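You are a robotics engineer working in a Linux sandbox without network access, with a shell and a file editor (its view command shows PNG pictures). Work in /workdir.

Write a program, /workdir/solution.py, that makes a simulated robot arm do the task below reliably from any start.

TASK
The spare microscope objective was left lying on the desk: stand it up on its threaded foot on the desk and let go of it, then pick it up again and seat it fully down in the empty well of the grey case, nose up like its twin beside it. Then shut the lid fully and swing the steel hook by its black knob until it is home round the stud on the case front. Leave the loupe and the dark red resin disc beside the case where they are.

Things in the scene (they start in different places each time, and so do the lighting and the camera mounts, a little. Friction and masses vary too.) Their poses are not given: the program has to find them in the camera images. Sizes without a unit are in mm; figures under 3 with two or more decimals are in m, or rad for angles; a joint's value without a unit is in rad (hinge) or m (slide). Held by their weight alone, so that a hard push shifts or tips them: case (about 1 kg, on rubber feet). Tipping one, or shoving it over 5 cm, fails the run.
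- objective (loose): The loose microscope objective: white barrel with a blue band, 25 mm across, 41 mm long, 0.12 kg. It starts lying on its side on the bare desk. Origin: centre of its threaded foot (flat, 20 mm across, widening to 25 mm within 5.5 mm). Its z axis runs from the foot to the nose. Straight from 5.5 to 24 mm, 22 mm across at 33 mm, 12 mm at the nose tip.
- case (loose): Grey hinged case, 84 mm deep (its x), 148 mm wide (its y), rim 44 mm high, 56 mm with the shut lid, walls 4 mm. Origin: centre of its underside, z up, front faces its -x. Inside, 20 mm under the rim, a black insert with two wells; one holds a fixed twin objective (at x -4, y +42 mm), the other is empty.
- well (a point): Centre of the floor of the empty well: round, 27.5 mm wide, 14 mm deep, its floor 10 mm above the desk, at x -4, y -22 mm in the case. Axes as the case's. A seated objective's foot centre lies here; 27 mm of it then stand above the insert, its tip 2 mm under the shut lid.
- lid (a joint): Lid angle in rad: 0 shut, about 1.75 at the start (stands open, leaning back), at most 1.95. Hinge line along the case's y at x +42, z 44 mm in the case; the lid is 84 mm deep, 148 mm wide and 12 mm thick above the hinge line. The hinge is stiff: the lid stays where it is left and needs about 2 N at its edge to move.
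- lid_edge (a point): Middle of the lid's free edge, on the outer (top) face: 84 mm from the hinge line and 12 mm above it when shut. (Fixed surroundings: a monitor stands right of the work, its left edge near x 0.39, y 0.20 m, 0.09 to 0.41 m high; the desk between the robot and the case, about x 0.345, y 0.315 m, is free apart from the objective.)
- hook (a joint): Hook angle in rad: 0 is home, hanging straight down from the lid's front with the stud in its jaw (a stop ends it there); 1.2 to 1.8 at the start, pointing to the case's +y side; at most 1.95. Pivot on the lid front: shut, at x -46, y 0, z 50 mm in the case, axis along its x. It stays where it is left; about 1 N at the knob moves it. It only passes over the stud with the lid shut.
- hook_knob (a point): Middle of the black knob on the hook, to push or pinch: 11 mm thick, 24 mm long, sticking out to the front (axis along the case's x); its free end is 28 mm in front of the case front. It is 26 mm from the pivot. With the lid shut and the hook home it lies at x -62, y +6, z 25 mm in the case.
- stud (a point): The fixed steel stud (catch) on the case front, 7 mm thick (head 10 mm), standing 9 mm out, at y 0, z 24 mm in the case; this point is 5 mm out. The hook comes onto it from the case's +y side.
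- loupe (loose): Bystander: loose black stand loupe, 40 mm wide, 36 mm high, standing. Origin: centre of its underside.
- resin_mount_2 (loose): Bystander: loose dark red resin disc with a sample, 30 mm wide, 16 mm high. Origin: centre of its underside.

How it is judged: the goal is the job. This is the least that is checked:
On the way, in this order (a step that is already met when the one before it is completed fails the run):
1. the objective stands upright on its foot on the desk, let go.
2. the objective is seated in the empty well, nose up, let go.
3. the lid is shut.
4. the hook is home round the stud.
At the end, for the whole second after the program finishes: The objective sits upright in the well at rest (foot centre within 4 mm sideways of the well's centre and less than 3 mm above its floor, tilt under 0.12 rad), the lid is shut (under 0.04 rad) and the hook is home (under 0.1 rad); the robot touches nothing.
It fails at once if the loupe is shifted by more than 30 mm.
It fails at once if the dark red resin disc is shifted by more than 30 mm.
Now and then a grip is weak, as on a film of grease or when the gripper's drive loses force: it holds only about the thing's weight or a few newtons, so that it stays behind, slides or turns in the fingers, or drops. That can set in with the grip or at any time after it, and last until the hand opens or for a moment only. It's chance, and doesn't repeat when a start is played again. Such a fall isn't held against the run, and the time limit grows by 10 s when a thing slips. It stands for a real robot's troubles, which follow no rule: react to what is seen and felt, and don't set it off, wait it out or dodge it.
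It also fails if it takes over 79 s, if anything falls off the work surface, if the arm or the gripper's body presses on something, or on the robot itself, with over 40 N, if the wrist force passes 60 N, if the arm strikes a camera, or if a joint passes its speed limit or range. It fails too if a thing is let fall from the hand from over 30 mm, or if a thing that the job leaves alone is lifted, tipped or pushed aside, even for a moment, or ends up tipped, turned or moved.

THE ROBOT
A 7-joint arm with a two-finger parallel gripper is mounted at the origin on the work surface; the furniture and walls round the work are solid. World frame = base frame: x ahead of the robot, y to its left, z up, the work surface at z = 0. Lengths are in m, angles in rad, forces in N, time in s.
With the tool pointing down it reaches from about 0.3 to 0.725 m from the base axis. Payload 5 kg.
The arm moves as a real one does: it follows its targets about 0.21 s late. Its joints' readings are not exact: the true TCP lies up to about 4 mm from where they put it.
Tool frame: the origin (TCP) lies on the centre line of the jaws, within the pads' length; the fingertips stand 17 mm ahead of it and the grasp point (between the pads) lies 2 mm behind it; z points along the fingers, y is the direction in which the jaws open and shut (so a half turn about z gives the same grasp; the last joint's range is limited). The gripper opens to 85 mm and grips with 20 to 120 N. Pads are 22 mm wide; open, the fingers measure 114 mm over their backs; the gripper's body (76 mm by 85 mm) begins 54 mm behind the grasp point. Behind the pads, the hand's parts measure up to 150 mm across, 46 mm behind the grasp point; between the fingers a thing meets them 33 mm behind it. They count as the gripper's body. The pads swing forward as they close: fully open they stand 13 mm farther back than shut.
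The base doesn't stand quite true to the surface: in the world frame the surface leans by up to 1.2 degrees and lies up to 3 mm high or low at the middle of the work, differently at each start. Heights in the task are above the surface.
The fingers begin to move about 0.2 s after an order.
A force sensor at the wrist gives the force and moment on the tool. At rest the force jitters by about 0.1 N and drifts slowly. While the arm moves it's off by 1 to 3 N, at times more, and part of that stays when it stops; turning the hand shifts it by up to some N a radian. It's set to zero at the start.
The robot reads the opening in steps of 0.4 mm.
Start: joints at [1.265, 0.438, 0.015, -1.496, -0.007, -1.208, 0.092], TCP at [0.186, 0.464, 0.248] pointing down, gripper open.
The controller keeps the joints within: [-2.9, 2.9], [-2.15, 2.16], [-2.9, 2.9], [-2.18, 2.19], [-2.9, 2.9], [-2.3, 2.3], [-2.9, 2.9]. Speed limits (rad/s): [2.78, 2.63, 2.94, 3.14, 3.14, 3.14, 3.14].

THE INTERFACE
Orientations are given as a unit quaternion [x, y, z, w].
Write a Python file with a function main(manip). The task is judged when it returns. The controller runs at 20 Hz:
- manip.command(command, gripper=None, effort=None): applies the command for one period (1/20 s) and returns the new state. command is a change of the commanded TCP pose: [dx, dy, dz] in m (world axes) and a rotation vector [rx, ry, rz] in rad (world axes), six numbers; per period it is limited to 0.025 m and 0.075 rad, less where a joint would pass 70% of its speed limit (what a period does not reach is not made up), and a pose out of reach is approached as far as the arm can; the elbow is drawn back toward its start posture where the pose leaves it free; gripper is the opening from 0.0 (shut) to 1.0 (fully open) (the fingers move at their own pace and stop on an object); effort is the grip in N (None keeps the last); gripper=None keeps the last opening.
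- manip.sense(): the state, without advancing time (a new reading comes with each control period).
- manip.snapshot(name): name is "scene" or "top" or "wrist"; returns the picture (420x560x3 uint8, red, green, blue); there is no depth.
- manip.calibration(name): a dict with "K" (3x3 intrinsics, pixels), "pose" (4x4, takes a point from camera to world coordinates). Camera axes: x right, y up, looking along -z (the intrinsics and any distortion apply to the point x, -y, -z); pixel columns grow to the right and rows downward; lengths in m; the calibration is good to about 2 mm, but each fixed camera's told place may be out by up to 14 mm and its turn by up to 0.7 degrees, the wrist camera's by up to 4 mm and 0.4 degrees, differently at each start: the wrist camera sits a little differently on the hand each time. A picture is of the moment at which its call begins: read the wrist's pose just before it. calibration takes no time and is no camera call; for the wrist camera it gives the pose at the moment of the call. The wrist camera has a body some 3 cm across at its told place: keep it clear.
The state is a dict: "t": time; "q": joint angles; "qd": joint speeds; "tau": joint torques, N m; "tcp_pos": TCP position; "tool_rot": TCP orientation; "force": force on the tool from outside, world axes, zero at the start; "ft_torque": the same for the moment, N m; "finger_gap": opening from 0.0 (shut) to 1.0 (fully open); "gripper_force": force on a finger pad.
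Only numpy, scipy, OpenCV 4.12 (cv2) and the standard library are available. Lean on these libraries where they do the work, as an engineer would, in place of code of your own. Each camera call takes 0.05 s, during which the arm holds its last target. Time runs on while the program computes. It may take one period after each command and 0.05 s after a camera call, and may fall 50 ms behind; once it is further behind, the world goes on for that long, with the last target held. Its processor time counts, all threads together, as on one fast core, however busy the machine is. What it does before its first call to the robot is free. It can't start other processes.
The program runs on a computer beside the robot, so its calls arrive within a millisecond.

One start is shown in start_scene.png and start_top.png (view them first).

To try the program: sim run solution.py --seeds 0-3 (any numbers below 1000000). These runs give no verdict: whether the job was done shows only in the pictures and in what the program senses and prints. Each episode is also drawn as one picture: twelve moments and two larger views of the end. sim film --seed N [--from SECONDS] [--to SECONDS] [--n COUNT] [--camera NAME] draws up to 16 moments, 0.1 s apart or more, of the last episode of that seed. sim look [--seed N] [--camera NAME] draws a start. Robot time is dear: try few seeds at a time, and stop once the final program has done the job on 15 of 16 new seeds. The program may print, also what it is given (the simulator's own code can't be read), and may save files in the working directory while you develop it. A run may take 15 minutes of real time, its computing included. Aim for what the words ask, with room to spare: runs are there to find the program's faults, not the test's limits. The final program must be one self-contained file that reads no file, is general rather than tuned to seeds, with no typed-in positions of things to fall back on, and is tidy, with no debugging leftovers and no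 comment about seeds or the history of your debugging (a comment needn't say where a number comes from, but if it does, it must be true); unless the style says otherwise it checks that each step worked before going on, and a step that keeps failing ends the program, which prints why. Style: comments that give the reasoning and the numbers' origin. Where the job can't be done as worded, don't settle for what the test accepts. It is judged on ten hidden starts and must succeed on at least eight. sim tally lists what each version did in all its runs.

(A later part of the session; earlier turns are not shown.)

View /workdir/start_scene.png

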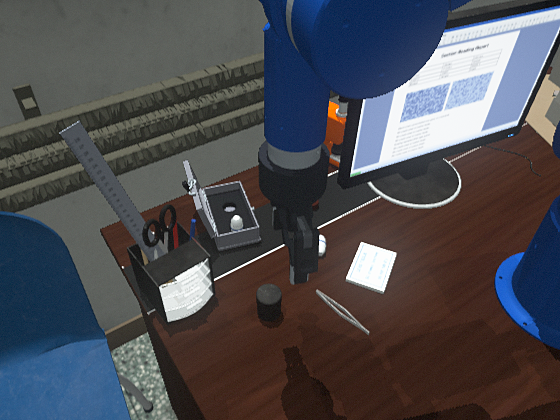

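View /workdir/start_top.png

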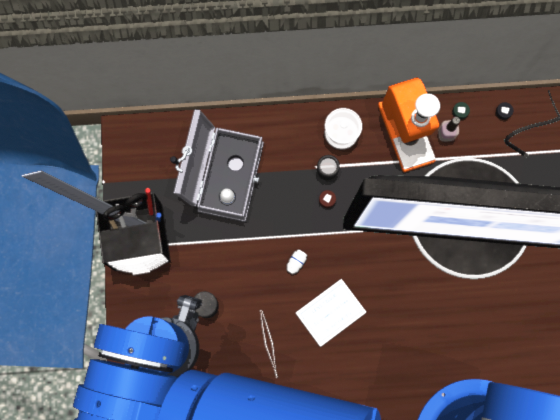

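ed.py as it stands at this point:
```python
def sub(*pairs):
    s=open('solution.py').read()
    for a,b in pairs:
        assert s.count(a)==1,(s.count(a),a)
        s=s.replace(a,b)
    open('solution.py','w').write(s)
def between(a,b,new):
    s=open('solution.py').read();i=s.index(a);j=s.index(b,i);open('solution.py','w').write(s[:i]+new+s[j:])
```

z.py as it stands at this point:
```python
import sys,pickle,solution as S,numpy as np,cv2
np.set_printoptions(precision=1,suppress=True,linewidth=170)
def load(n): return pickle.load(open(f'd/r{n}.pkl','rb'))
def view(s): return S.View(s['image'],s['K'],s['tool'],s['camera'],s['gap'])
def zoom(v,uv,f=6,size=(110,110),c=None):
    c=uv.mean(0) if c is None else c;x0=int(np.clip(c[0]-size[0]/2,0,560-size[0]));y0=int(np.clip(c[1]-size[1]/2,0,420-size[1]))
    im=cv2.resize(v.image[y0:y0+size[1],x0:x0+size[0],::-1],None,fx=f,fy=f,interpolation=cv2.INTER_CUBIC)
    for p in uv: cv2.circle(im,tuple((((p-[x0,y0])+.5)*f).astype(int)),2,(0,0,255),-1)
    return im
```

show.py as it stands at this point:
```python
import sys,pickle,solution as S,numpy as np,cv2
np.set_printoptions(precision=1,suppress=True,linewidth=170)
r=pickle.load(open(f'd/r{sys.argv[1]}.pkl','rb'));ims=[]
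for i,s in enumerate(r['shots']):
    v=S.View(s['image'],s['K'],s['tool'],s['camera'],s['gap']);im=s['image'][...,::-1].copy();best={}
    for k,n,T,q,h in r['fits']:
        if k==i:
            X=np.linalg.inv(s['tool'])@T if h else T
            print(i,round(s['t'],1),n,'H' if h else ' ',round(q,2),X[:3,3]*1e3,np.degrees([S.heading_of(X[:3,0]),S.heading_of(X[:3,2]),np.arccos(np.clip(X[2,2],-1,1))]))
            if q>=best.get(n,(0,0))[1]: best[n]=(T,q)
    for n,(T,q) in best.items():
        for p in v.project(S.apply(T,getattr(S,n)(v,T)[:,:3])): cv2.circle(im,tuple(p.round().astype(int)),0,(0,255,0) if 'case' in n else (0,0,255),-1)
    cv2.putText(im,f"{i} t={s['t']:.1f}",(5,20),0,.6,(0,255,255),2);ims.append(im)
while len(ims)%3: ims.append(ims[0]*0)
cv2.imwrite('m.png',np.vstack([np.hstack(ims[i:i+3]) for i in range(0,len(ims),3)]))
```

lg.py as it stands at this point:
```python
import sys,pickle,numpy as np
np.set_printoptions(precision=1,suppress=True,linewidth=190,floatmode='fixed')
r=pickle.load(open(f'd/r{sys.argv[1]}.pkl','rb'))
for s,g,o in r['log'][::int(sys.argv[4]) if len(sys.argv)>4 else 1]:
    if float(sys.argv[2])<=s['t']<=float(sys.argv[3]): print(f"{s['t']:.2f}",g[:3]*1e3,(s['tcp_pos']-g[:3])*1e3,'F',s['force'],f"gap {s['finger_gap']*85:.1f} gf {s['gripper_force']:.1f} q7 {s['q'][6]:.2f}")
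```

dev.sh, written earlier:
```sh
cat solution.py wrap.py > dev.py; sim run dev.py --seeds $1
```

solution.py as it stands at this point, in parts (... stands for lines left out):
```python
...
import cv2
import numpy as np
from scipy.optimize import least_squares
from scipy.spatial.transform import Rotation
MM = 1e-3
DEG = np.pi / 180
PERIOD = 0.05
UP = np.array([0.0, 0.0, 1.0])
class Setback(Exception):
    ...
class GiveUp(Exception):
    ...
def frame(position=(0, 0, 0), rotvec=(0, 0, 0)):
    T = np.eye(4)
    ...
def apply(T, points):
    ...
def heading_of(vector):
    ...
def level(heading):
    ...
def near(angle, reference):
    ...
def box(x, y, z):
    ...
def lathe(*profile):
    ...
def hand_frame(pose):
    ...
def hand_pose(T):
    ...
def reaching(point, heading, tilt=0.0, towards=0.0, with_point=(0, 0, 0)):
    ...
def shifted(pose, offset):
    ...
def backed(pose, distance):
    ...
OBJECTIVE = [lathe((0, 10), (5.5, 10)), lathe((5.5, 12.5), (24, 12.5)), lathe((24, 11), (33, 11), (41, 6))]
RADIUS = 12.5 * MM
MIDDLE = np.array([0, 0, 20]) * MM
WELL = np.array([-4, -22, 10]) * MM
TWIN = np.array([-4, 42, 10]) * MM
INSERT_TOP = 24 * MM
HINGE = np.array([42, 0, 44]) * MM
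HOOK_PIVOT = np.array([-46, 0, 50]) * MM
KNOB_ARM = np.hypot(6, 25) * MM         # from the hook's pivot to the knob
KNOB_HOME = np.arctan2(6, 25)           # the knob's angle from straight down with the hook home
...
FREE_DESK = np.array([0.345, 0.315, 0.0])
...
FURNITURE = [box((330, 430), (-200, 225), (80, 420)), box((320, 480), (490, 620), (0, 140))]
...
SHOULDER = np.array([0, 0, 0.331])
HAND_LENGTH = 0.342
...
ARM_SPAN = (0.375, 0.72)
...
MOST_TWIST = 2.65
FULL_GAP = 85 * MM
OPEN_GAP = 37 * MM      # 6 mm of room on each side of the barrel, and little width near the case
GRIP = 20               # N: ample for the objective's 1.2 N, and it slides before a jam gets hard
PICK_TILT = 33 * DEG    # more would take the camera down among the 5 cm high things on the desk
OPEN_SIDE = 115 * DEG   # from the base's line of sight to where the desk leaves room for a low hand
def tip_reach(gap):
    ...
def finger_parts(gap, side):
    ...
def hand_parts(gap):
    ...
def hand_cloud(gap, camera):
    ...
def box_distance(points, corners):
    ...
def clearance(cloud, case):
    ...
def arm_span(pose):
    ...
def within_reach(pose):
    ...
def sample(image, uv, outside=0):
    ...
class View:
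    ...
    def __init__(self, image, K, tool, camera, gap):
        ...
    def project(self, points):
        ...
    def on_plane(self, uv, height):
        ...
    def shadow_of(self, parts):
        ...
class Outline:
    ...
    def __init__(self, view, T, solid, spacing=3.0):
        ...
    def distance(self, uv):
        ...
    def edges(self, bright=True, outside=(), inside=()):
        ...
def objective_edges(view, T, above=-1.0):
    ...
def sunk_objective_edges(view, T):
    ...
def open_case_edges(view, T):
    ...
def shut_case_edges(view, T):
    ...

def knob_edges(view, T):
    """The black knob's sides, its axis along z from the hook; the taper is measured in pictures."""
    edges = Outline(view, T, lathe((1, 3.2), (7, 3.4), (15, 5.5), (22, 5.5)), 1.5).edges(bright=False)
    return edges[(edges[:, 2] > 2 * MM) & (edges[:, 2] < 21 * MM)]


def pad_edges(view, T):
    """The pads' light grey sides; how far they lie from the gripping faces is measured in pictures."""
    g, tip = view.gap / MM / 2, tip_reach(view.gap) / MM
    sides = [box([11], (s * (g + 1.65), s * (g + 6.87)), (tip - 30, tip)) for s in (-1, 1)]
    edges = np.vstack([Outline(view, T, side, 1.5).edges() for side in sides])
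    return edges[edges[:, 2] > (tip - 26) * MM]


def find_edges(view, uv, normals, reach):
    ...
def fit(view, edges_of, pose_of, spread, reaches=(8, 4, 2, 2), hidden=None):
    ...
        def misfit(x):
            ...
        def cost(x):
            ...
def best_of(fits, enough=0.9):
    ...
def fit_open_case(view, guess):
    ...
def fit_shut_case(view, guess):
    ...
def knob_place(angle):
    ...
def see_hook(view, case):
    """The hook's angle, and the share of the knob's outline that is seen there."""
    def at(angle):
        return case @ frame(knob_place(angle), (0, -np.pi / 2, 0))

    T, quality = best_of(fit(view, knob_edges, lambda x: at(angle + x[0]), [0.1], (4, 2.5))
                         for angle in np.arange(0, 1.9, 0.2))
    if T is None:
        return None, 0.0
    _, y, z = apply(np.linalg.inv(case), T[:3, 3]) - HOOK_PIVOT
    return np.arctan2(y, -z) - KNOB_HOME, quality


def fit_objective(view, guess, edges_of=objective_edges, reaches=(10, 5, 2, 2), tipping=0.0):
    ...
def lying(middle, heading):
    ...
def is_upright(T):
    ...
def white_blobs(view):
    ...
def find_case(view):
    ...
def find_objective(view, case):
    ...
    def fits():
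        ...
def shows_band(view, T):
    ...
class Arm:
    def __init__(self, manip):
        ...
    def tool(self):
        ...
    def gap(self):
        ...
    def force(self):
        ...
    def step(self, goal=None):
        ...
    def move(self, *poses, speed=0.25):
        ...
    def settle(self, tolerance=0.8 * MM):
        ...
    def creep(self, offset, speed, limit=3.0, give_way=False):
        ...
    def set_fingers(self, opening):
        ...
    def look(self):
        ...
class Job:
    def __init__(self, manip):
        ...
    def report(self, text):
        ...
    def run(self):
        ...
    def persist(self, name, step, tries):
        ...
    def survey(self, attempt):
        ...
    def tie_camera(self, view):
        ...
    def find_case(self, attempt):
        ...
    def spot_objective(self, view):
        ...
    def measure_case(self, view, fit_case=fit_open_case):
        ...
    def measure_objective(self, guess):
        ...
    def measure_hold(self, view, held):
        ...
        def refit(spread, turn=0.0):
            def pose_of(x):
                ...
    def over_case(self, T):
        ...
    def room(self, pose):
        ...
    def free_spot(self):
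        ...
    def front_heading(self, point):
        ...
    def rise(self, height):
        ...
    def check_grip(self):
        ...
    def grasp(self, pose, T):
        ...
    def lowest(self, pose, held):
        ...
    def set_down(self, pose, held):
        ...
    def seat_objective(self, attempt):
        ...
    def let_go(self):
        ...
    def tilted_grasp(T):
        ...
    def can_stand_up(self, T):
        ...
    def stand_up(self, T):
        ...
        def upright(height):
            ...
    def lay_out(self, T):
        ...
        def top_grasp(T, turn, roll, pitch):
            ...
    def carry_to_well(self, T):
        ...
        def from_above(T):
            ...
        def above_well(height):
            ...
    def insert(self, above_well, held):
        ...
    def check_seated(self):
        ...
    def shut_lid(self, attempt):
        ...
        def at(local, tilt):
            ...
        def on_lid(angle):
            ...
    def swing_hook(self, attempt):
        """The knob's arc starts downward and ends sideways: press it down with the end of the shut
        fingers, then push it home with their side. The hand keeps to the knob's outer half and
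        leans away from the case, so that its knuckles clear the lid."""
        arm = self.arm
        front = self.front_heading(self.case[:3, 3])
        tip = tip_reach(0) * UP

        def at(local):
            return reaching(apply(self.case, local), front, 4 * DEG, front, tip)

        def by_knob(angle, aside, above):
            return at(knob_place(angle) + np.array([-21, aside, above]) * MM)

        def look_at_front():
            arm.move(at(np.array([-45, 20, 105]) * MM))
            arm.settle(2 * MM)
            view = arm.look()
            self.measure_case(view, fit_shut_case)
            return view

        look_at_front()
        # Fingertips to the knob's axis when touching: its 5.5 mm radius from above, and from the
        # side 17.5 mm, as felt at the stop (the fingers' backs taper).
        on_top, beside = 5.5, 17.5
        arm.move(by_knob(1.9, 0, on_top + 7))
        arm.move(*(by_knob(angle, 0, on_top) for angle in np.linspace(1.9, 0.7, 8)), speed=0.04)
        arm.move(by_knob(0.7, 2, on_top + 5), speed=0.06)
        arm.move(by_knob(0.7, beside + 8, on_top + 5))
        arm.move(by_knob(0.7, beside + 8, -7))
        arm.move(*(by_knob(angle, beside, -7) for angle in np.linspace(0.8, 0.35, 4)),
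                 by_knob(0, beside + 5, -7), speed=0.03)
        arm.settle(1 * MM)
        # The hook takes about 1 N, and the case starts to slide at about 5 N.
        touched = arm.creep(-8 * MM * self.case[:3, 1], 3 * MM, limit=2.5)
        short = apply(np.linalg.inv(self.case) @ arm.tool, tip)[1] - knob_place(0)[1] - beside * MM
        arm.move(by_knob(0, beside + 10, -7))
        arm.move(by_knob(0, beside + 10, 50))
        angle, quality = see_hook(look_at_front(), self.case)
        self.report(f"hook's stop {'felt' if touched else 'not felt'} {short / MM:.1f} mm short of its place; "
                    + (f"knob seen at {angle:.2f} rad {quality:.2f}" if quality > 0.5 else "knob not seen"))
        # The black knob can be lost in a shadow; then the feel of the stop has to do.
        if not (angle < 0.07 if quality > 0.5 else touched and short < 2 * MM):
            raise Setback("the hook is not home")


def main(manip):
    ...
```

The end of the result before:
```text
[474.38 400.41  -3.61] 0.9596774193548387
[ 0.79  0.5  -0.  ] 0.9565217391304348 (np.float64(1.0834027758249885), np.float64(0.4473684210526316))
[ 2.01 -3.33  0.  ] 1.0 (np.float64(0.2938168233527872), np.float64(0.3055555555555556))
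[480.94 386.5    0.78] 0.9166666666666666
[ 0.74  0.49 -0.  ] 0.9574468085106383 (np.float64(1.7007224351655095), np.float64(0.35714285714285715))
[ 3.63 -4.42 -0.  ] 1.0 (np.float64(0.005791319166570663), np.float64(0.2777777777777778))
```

```bash
cd /workdir; python3 - <<'E'
from ed import *
between('''    edges = Outline(view, T, lathe((1, 3.2)''','def pad_edges','''    stem, grip = (Outline(view, T, lathe(*profile), 1.5)
                  for profile in (((0, 3), (5, 3)), ((5, 3), (14, 5.3), (22, 5.3))))
    edges = np.vstack([stem.edges(False, [grip]), grip.edges(False)])
    return edges[np.abs(edges[:, 3]) > 0.8]


''')
E
cat > t6.py <<'E'
from z import *
from solution import *
import solution
np.set_printoptions(precision=2);ims=[]
for n in (3,4):
    r=load(n);C=[f for f in r['fits'] if 'case' in f[1]][-1][2]
    C,q=fit_open_case(view(r['shots'][6]),C)
    for k in (7,8):
        v=view(r['shots'][k]);T,q=fit_shut_case(v,C);a,q=see_hook(v,T);print(a,q)
        K=T@frame(knob_place(a),(0,-np.pi/2,0));ims.append(zoom(v,v.project(apply(K,knob_edges(v,K)[:,:3])),8,(60,70)))
cv2.imwrite('m.png',np.hstack(ims))
E
python3 t6.py
```

View /workdir/m.png

```text
1.1334937254515045 0.6590909090909091
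0.016356484389664916 0.225
1.754600201379676 0.44680851063829785
0.00933383555931755 0.3333333333333333
```

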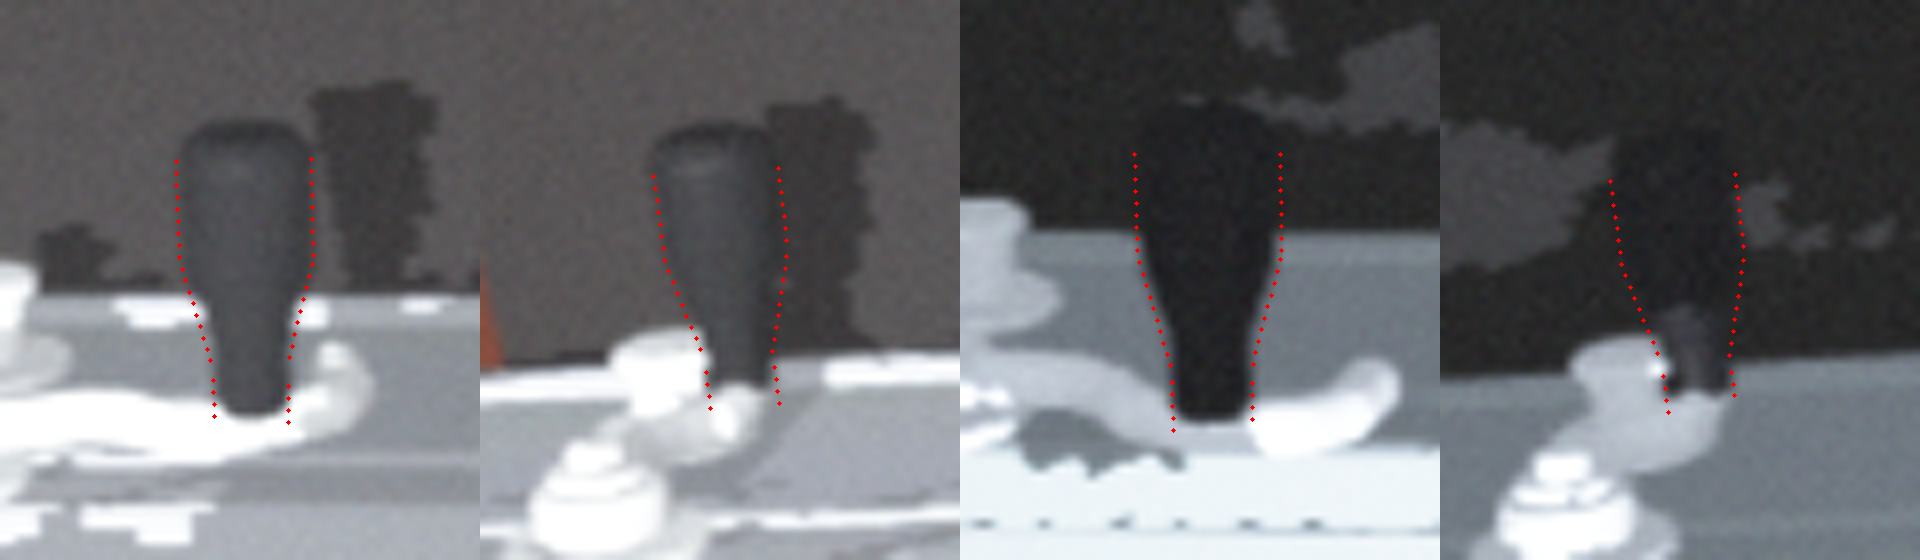

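```bash
cd /workdir; python3 - <<'E'
from ed import *
sub(("(((0, 3), (5, 3)), ((5, 3), (14, 5.3), (22, 5.3)))","(((3, 2.7), (6, 2.7)), ((6, 2.7), (15, 5), (22, 5)))"),
("    if T is None:\n        return None, 0.0","    if T is None:\n        return np.nan, 0.0"))
between('''                    + (f"knob seen''','def main(','''                    f"knob seen at {angle:.2f} rad on {quality:.0%} of its outline")
        # At home the black knob is often lost against the dark mat, so the stop felt in the right
        # place counts too, unless the knob is clearly seen somewhere else.
        seen_home, seen_away = quality > 0.4 and angle < 0.05, quality > 0.5 and angle > 0.1
        if not seen_home and (seen_away or not touched or short > 2 * MM):
            raise Setback("the hook is not home")


''')
E
python3 t6.py; sh dev.sh 2-5
```

```text
1.2974159287772817 0.717948717948718
0.3674708245971024 0.25
1.7640253147215201 0.6666666666666666
0.014640367358889794 0.2647058823529412
seed 2: ran (78.81 s, 0.76 s of it while the program computed)
  peaks (forces smoothed over 0.04 s; joint_speed as a share of its limit): {'wrist_N': 29.82, 'joint_speed': 0.67}
  printed:
      1.8 s  case found at [0.461 0.388 0.   ]
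     11.8 s  objective laid out on the free desk
     26.6 s  objective stands on its foot
     36.3 s  foot felt 0.2 mm above the well's floor as seen
     39.8 s  setback: the objective is not down in the well
     49.3 s  setback: the objective does not show where it was
     67.7 s  foot felt 0.5 mm above the well's floor as seen
     70.6 s  setback: the objective is not down in the well
    Traceback (most recent call last):
      File "/workdir/dev.py", line 1006, in main
        try: _main(m)
             ~~~~~^^^
      File "/workdir/dev.py", line 989, in main
        job.run()
        ~~~~~~~^^
      File "/workdir/dev.py", line 569, in run
        self.persist("seat the objective", self.seat_objective, 6)
        ~~~~~~~~~~~~^^^^^^^^^^^^^^^^^^^^^^^^^^^^^^^^^^^^^^^^^^^^^^
      File "/workdir/dev.py", line 576, in persist
        return step(attempt)
      File "/workdir/dev.py", line 741, in seat_objective
        self.carry_to_well(T)
        ~~~~~~~~~~~~~~~~~~^^^
      File "/workdir/dev.py", line 845, in carry_to_well
        arm.move(np.r_[over[:2], max(over[2], arm.goal[2]), over[3:]], over)
        ~~~~~~~~^^^^^^^^^^^^^^^^^^^^^^^^^^^^^^^^^^^^^^^^^^^^^^^^^^^^^^^^^^^^
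      File "/workdir/dev.py", line 506, in move
        self.step(np.array([np.interp(t, clock, column) for column in path.T]))
        ~~~~~~~~~^^^^^^^^^^^^^^^^^^^^^^^^^^^^^^^^^^^^^^^^^^^^^^^^^^^^^^^^^^^^^^
      File "/workdir/dev.py", line 1003, in _s
        if self.state['t']>77.5: raise RuntimeError('late')
                                 ^^^^^^^^^^^^^^^^^^^^^^^^^^
    RuntimeError: late
    
    saved 223685
seed 3: ran (64.27 s, 0.57 s of it while the program computed)
  peaks (forces smoothed over 0.04 s; joint_speed as a share of its limit): {'wrist_N': 26.55, 'joint_speed': 0.4}
  printed:
      1.8 s  case found at [ 0.45   0.387 -0.001]
     16.2 s  objective stands on its foot
     24.8 s  foot felt 0.2 mm above the well's floor as seen
     27.5 s  setback: the objective is not down in the well
     43.8 s  foot felt -0.6 mm above the well's floor as seen
     45.5 s  objective seated, seen [-0.1  0.7  1.1] mm from where the twin says it belongs
     52.4 s  lid shut, felt 1.2 mm above its shut height
     62.8 s  hook's stop felt -1.4 mm short of its place; knob seen at 0.01 rad on 17% of its outline
     62.8 s  done
    saved 221078
seed 4: ran (78.84 s, 0.54 s of it while the program computed)
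  peaks (forces smoothed over 0.04 s; joint_speed as a share of its limit): {'wrist_N': 8.86, 'joint_speed': 0.41}
  printed:
      1.8 s  case found at [0.496 0.392 0.001]
     14.9 s  objective stands on its foot
     24.2 s  foot felt 0.1 mm above the well's floor as seen
     26.8 s  setback: the objective is not down in the well
     44.4 s  foot felt 0.6 mm above the well's floor as seen
     47.0 s  setback: the objective is not down in the well
     63.5 s  foot felt 0.5 mm above the well's floor as seen
     66.2 s  setback: the objective is not down in the well
    Traceback (most recent call last):
      File "/workdir/dev.py", line 1006, in main
        try: _main(m)
             ~~~~~^^^
      File "/workdir/dev.py", line 989, in main
        job.run()
        ~~~~~~~^^
      File "/workdir/dev.py", line 569, in run
        self.persist("seat the objective", self.seat_objective, 6)
        ~~~~~~~~~~~~^^^^^^^^^^^^^^^^^^^^^^^^^^^^^^^^^^^^^^^^^^^^^^
      File "/workdir/dev.py", line 576, in persist
        return step(attempt)
      File "/workdir/dev.py", line 741, in seat_objective
        self.carry_to_well(T)
        ~~~~~~~~~~~~~~~~~~^^^
      File "/workdir/dev.py", line 858, in carry_to_well
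        self.rise(hover[2])
        ~~~~~~~~~^^^^^^^^^^
      File "/workdir/dev.py", line 682, in rise
        self.arm.move(shifted(self.arm.goal, (height - self.arm.goal[2]) * UP))
        ~~~~~~~~~~~~~^^^^^^^^^^^^^^^^^^^^^^^^^^^^^^^^^^^^^^^^^^^^^^^^^^^^^^^^^^
      File "/workdir/dev.py", line 506, in move
        self.step(np.array([np.interp(t, clock, column) for column in path.T]))
        ~~~~~~~~~^^^^^^^^^^^^^^^^^^^^^^^^^^^^^^^^^^^^^^^^^^^^^^^^^^^^^^^^^^^^^^
      File "/workdir/dev.py", line 1003, in _s
        if self.state['t']>77.5: raise RuntimeError('late')
                                 ^^^^^^^^^^^^^^^^^^^^^^^^^^
    RuntimeError: late
    
    saved 222946
seed 5: ran (78.83 s, 1.18 s of it while the program computed)
  peaks (forces smoothed over 0.04 s; joint_speed as a share of its limit): {'wrist_N': 8.14, 'joint_speed': 0.41}
  printed:
      1.8 s  setback: the case is not in sight
      3.2 s  case found at [0.488 0.399 0.002]
     17.0 s  objective stands on its foot
     26.3 s  foot felt 1.1 mm above the well's floor as seen
     29.0 s  setback: the objective is not down in the well
     45.3 s  foot felt 0.9 mm above the well's floor as seen
     47.9 s  setback: the objective is not down in the well
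     65.6 s  foot felt 1.0 mm above the well's floor as seen
     68.3 s  setback: the objective is not down in the well
    Traceback (most recent call last):
      File "/workdir/dev.py", line 1006, in main
        try: _main(m)
             ~~~~~^^^
      File "/workdir/dev.py", line 989, in main
        job.run()
        ~~~~~~~^^
      File "/workdir/dev.py", line 569, in run
        self.persist("seat the objective", self.seat_objective, 6)
        ~~~~~~~~~~~~^^^^^^^^^^^^^^^^^^^^^^^^^^^^^^^^^^^^^^^^^^^^^^
      File "/workdir/dev.py", line 576, in persist
        return step(attempt)
      File "/workdir/dev.py", line 741, in seat_objective
        self.carry_to_well(T)
        ~~~~~~~~~~~~~~~~~~^^^
      File "/workdir/dev.py", line 850, in carry_to_well
        held = self.grasp(from_above(T), T)
      File "/workdir/dev.py", line 692, in grasp
        arm.move(pose, speed=0.08)
        ~~~~~~~~^^^^^^^^^^^^^^^^^^
      File "/workdir/dev.py", line 506, in move
        self.step(np.array([np.interp(t, clock, column) for column in path.T]))
        ~~~~~~~~~^^^^^^^^^^^^^^^^^^^^^^^^^^^^^^^^^^^^^^^^^^^^^^^^^^^^^^^^^^^^^^
      File "/workdir/dev.py", line 1003, in _s
        if self.state['t']>77.5: raise RuntimeError('late')
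                                 ^^^^^^^^^^^^^^^^^^^^^^^^^^
    RuntimeError: late
    
    saved 222067
seed 2 drawn, picture: /workdir/pics/film_10_2.png
seed 3 drawn, picture: /workdir/pics/film_10_3.png
seed 4 drawn, picture: /workdir/pics/film_10_4.png
seed 5 drawn, picture: /workdir/pics/film_10_5.png
4 run
```

```bash
cd /workdir; wc -l solution.py; grep -n "^def \|^class \|    def " solution.py | awk -F'def |class ' '{print $2}' | sort | uniq -d; python3 show.py 222067 | head -60; cp m.png m2.png;  python3 show.py 222946 | grep -v " H "| head -30; python3 lg.py 222946 24 27 2
```

View /workdir/m2.png

```text
992 solution.py
__init__(self, manip):
0 1.8 pad_edges H 0.99 [ 2.5  0.6 -2.2] [ -0.  -26.3   0. ]
1 1.8 open_case_edges   0.52 [489.  396.7  -1.5] [70.4 28.6  0.4]
1 1.8 open_case_edges   0.52 [489.  396.8  -1.3] [70.4 16.6  0.5]
1 1.8 open_case_edges   0.53 [489.1 396.7  -1.6] [70.4 35.1  0.4]
1 1.8 open_case_edges   0.22 [537.1 379.7   1.7] [71.5 96.4  0.3]
1 1.8 open_case_edges   0.3 [531.3 383.3  16.9] [ 70.6 -96.    0.3]
1 1.8 open_case_edges   0.21 [540.6 378.6  -6.2] [ 70.7 163.1   0.2]
1 1.8 open_case_edges   0.0 [506.9 165.5   0. ] [-86.   0.   0.]
1 1.8 open_case_edges   0.0 [506.9 165.5   4. ] [-86.   0.   0.]
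1 1.8 open_case_edges   0.0 [506.9 165.5  -4. ] [-86.   0.   0.]
2 3.2 open_case_edges   0.78 [487.6 399.3   1.6] [70.7 56.3  0.2]
2 3.2 open_case_edges   0.77 [487.4 399.5   2.1] [70.6 45.4  0.2]
2 3.2 open_case_edges   0.78 [487.8 399.2   1.2] [70.7 65.   0.2]
2 3.2 objective_edges   0.62 [309.2 327.3  12.9] [-37.4 -54.   90. ]
2 3.2 objective_edges   1.0 [330.4 293.5  11.7] [-58.3 120.7  90. ]
2 3.2 objective_edges   0.24 [328.9 314.2   1.6] [  4.2 -66.2   0. ]
3 5.4 objective_edges   0.9 [331.4 287.5   8. ] [140.2 120.1  90. ]
4 11.7 objective_edges H 0.83 [-11.5   0.2  21.7] [  0.1  -0.  123.5]
5 17.0 objective_edges   1.0 [339.7 314.7  -2.6] [-18.  -35.8   0. ]
6 22.0 objective_edges H 0.7 [ 0.6  0.7 34.5] [-91.4   0.5 179.2]
6 22.0 open_case_edges   0.83 [489.1 397.7  -2.8] [ 70.7 -52.4   1. ]
6 22.0 open_case_edges   0.53 [484.9 396.9   7.1] [  70.6 -153.6    0.2]
6 22.0 open_case_edges   0.83 [489.1 397.6  -2.7] [ 70.7 -51.    1. ]
7 27.9 open_case_edges   0.92 [489.2 397.3  -2.7] [ 70.7 -55.3   0.5]
7 27.9 sunk_objective_edges   0.0 [508.7 386.2   7.1] [ 70.7 -55.3   0.5]
7 27.9 sunk_objective_edges   0.0 [448.3 407.3   7.6] [ 70.7 -55.3   0.5]
8 32.6 objective_edges   0.27 [533.2 386.   33.9] [-90.8 178.8  90. ]
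8 32.6 objective_edges   0.4 [481.5 389.9  31.8] [179.   -7.1  90. ]
8 32.6 objective_edges   0.89 [504.2 386.9  19.5] [ 15.4 169.5   0. ]
9 37.2 objective_edges   0.75 [507.6 384.6  14.9] [  14.9 -103.3    0. ]
10 41.0 objective_edges H 0.31 [-0.3  1.2 34.4] [-124.2    8.5  180. ]
10 41.0 objective_edges H 0.69 [-2.8  0.5 41.5] [-124.1    0.1  177.1]
10 41.0 objective_edges H 0.4 [ 2.   0.4 36. ] [-122.   180.   156.9]
10 41.0 objective_edges H 0.55 [-8.2  0.2 36.9] [-122.6    0.   160.6]
10 41.0 objective_edges H 0.36 [ 2.9  0.4 33.7] [-120.9  180.   151.7]
10 41.0 objective_edges H 0.23 [-12.9   0.1  30.5] [-117.9    0.   141.3]
10 41.0 open_case_edges   0.83 [489.1 397.5  -2.9] [ 70.7 -44.6   0.7]
10 41.0 open_case_edges   0.82 [489.1 397.5  -2.9] [ 70.7 -43.7   0.7]
10 41.0 open_case_edges   0.83 [489.1 397.5  -2.9] [ 70.7 -42.5   0.7]
11 46.8 open_case_edges   0.91 [489.2 397.3  -2.6] [ 70.7 -63.7   0.4]
11 46.8 sunk_objective_edges   0.0 [508.7 386.2   7.3] [ 70.7 -63.7   0.4]
11 46.8 sunk_objective_edges   0.0 [448.3 407.3   7.6] [ 70.7 -63.7   0.4]
12 51.5 objective_edges   0.2 [530.  382.8  33.5] [168.1 171.   90. ]
12 51.5 objective_edges   0.38 [480.2 389.6  33. ] [166.3  -7.5  90. ]
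12 51.5 objective_edges   0.85 [503.6 386.7  20. ] [ -16.6 -132.8    0. ]
13 56.2 objective_edges   0.62 [506.9 383.6  16.7] [ -20.4 -124.2    0. ]
14 61.0 objective_edges H 0.16 [-0.4  0.9 34.4] [-88.9   0.2 179.8]
14 61.0 objective_edges H 0.74 [-3.3  0.6 43.4] [-88.9   0.  177.3]
14 61.0 objective_edges H 0.37 [ 1.7  0.4 36.8] [-89.  180.  156.1]
14 61.0 objective_edges H 0.58 [-8.5  0.3 37.9] [-89.   0. 160.]
14 61.0 objective_edges H 0.37 [ 2.7  0.5 34.9] [-89. 180. 150.]
14 61.0 objective_edges H 0.35 [-13.6   0.   33.4] [-89.1   0.  143.4]
14 61.0 open_case_edges   0.87 [489.2 397.7  -2.9] [ 70.6 -47.2   0.9]
14 61.0 open_case_edges   0.87 [489.1 397.6  -2.9] [ 70.6 -46.4   0.9]
14 61.0 open_case_edges   0.87 [489.1 397.6  -2.9] [ 70.6 -45.9   0.9]
15 67.2 open_case_edges   0.93 [489.2 397.2  -2.5] [ 70.7 -50.1   0.4]
15 67.2 sunk_objective_edges   0.0 [508.7 386.1   7.4] [ 70.7 -50.1   0.4]
15 67.2 sunk_objective_edges   0.0 [448.3 407.3   7.7] [ 70.7 -50.1   0.4]
16 71.9 objective_edges   0.27 [528.5 378.3  33.6] [124.1 160.5  90. ]
16 71.9 objective_edges   0.37 [484.2 391.   30.4] [174.3 -11.8  90. ]
1 1.8 open_case_edges   0.77 [496.  392.4   0.6] [ 67.9 -30.1   0.6]
1 1.8 open_case_edges   0.77 [495.9 392.5   0.8] [ 67.9 -30.9   0.6]
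1 1.8 open_case_edges   0.77 [496.  392.4   0.5] [ 67.9 -31.9   0.5]
1 1.8 objective_edges   0.6 [334.2 321.2  14.5] [ 85.6 -46.9  90. ]
1 1.8 objective_edges   1.0 [359.2 289.6  12.8] [-65.1 125.5  90. ]
1 1.8 objective_edges   0.18 [351.  309.    1.2] [  3.2 -78.3   0. ]
2 3.9 objective_edges   0.9 [360.8 287.6  13.2] [-55.3 124.9  90. ]
4 14.9 objective_edges   1.0 [340.2 315.2   1.9] [  6.6 -45.    0. ]
5 19.8 open_case_edges   0.91 [496.6 392.1  -0.9] [ 67.9 -12.1   0.6]
6 25.8 open_case_edges   0.96 [496.6 391.9  -0.6] [67.6 -0.7  0.4]
6 25.8 sunk_objective_edges   0.0 [515.5 379.8   9.3] [67.6 -0.7  0.4]
6 25.8 sunk_objective_edges   0.0 [456.4 404.2   9.7] [67.6 -0.7  0.4]
7 30.5 objective_edges   0.29 [539.  383.5  35.9] [ -25.1 -174.9   90. ]
7 30.5 objective_edges   0.31 [487.1 384.9  34.8] [ 0.9 -8.  90. ]
7 30.5 objective_edges   0.89 [509.8 381.9  22. ] [-12.7  92.8   0. ]
8 35.2 objective_edges   0.73 [514.4 378.5  16.5] [  -5.  -101.4    0. ]
9 40.2 open_case_edges   0.93 [496.6 392.2  -0.9] [ 67.8 -23.6   0.7]
10 46.0 open_case_edges   0.96 [496.7 391.8  -0.4] [67.5 -9.2  0.4]
10 46.0 sunk_objective_edges   0.0 [515.5 379.7   9.4] [67.5 -9.2  0.4]
10 46.0 sunk_objective_edges   0.0 [456.4 404.2   9.8] [67.5 -9.2  0.4]
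11 50.7 objective_edges   0.26 [538.8 382.7  36.5] [ -24.2 -176.7   90. ]
11 50.7 objective_edges   0.33 [486.6 384.5  35.1] [-5.1 -7.5 90. ]
11 50.7 objective_edges   0.93 [509.5 381.8  22.2] [-14.7  98.    0. ]
12 55.4 objective_edges   0.72 [514.5 378.9  14.6] [   3.5 -158.7    0. ]
13 59.3 open_case_edges   0.93 [496.6 392.2  -0.9] [ 67.8 -14.5   0.6]
14 65.2 open_case_edges   0.92 [496.6 391.8  -0.5] [67.8 11.7  0.3]
14 65.2 sunk_objective_edges   0.0 [515.5 379.8   9.4] [67.8 11.7  0.3]
14 65.2 sunk_objective_edges   0.0 [456.2 404.    9.7] [67.8 11.7  0.3]
15 69.9 objective_edges   0.26 [538.8 384.3  36.3] [ -15.8 -173.5   90. ]
15 69.9 objective_edges   0.33 [487.  385.   35.1] [-0.9 -8.4 90. ]
24.09 [516.5 380.5  42.5] [0.2 0.3 1.3] F [ 0.8  0.6 -1.0] gap 23.4 gf 20.0 q7 2.71
24.19 [516.5 380.5  42.1] [0.2 0.3 1.4] F [-0.5  0.5  6.1] gap 23.4 gf 20.6 q7 2.71
24.29 [516.5 380.5  43.5] [ 0.3  0.3 -0.0] F [-1.2 -0.1  7.5] gap 23.4 gf 20.7 q7 2.71
24.39 [516.5 380.5  43.5] [ 0.3  0.4 -0.0] F [-1.4 -0.1  8.4] gap 23.4 gf 20.7 q7 2.71
24.49 [516.5 380.5  43.5] [ 0.4  0.4 -0.1] F [0.8 0.7 0.2] gap 29.3 gf 0.0 q7 2.71
24.59 [516.5 380.5  43.5] [ 0.2  0.3 -0.3] F [0.7 0.7 0.0] gap 37.1 gf 0.0 q7 2.71
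24.69 [516.5 380.5  43.5] [-0.2  0.1 -0.6] F [0.8 0.8 0.0] gap 37.1 gf 0.0 q7 2.71
24.79 [516.4 380.2  44.7] [-0.0  0.4 -1.8] F [0.9 0.6 0.2] gap 37.1 gf 0.0 q7 2.71
24.89 [515.7 378.6  51.3] [ 0.7  2.0 -8.5] F [0.8 0.7 0.2] gap 37.1 gf 0.0 q7 2.71
24.99 [514.3 374.9  66.1] [  1.7   4.9 -23.1] F [ 0.7  0.2 -0.6] gap 37.1 gf 0.0 q7 2.71
25.09 [512.2 370.0  86.2] [  2.3   7.0 -35.8] F [ 0.8 -0.3 -1.1] gap 37.1 gf 0.0 q7 2.71
25.19 [510.4 365.5 104.3] [  3.3   8.3 -37.0] F [ 1.4  0.8 -0.7] gap 37.1 gf 0.0 q7 2.70
25.29 [509.3 362.8 115.0] [  3.4   8.9 -26.8] F [1.4 1.5 0.2] gap 37.1 gf 0.0 q7 2.70
25.39 [509.0 362.0 118.3] [  2.9   7.5 -12.6] F [0.8 1.2 0.6] gap 37.1 gf 0.0 q7 2.69
25.49 [509.0 362.0 118.5] [ 1.8  5.4 -3.6] F [0.3 0.4 0.4] gap 37.1 gf 0.0 q7 2.69
25.59 [509.0 362.0 118.5] [ 0.4  3.6 -1.3] F [1.1 0.7 0.1] gap 37.1 gf 0.0 q7 2.69
25.69 [509.0 362.0 118.5] [-0.3  1.8 -1.5] F [ 0.9  0.4 -0.0] gap 37.1 gf 0.0 q7 2.69
25.79 [509.0 362.0 118.5] [-0.3  0.5 -1.5] F [ 0.8  0.5 -0.0] gap 37.1 gf 0.0 q7 2.69
25.94 [509.0 362.0 118.5] [-0.2  0.1 -0.8] F [1.0 0.5 0.0] gap 37.1 gf 0.0 q7 2.69
26.04 [509.0 362.0 118.5] [0.1 0.0 0.1] F [1.1 0.7 0.2] gap 37.1 gf 0.0 q7 2.69
26.14 [509.0 362.0 118.5] [ 0.3 -0.1  0.6] F [0.9 0.9 0.1] gap 37.1 gf 0.0 q7 2.69
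26.24 [509.0 362.0 118.5] [ 0.3 -0.4  0.6] F [ 0.9  0.8 -0.0] gap 37.1 gf 0.0 q7 2.69
26.34 [509.0 362.0 119.6] [ 0.4 -0.7 -0.5] F [ 0.8  0.8 -0.2] gap 37.1 gf 0.0 q7 2.69
26.44 [509.0 362.0 125.8] [ 0.4 -1.1 -6.4] F [ 0.7  0.8 -0.2] gap 37.1 gf 0.0 q7 2.69
26.54 [509.0 362.0 138.5] [ -0.5  -3.2 -17.1] F [ 1.0  0.5 -0.5] gap 37.1 gf 0.0 q7 2.69
26.64 [509.0 362.0 151.3] [ -2.6  -4.1 -24.0] F [ 0.7  0.1 -0.8] gap 37.1 gf 0.0 q7 2.69
26.74 [509.0 362.0 157.5] [ -1.5  -1.6 -18.2] F [ 1.5  0.7 -0.5] gap 37.1 gf 0.0 q7 2.69
26.84 [509.0 362.0 158.5] [ 0.4  0.5 -7.6] F [1.1 0.7 0.4] gap 37.1 gf 0.0 q7 2.69
26.94 [508.8 361.9 158.6] [ 1.0  0.6 -1.7] F [0.8 0.7 0.3] gap 37.1 gf 0.0 q7 2.69
```

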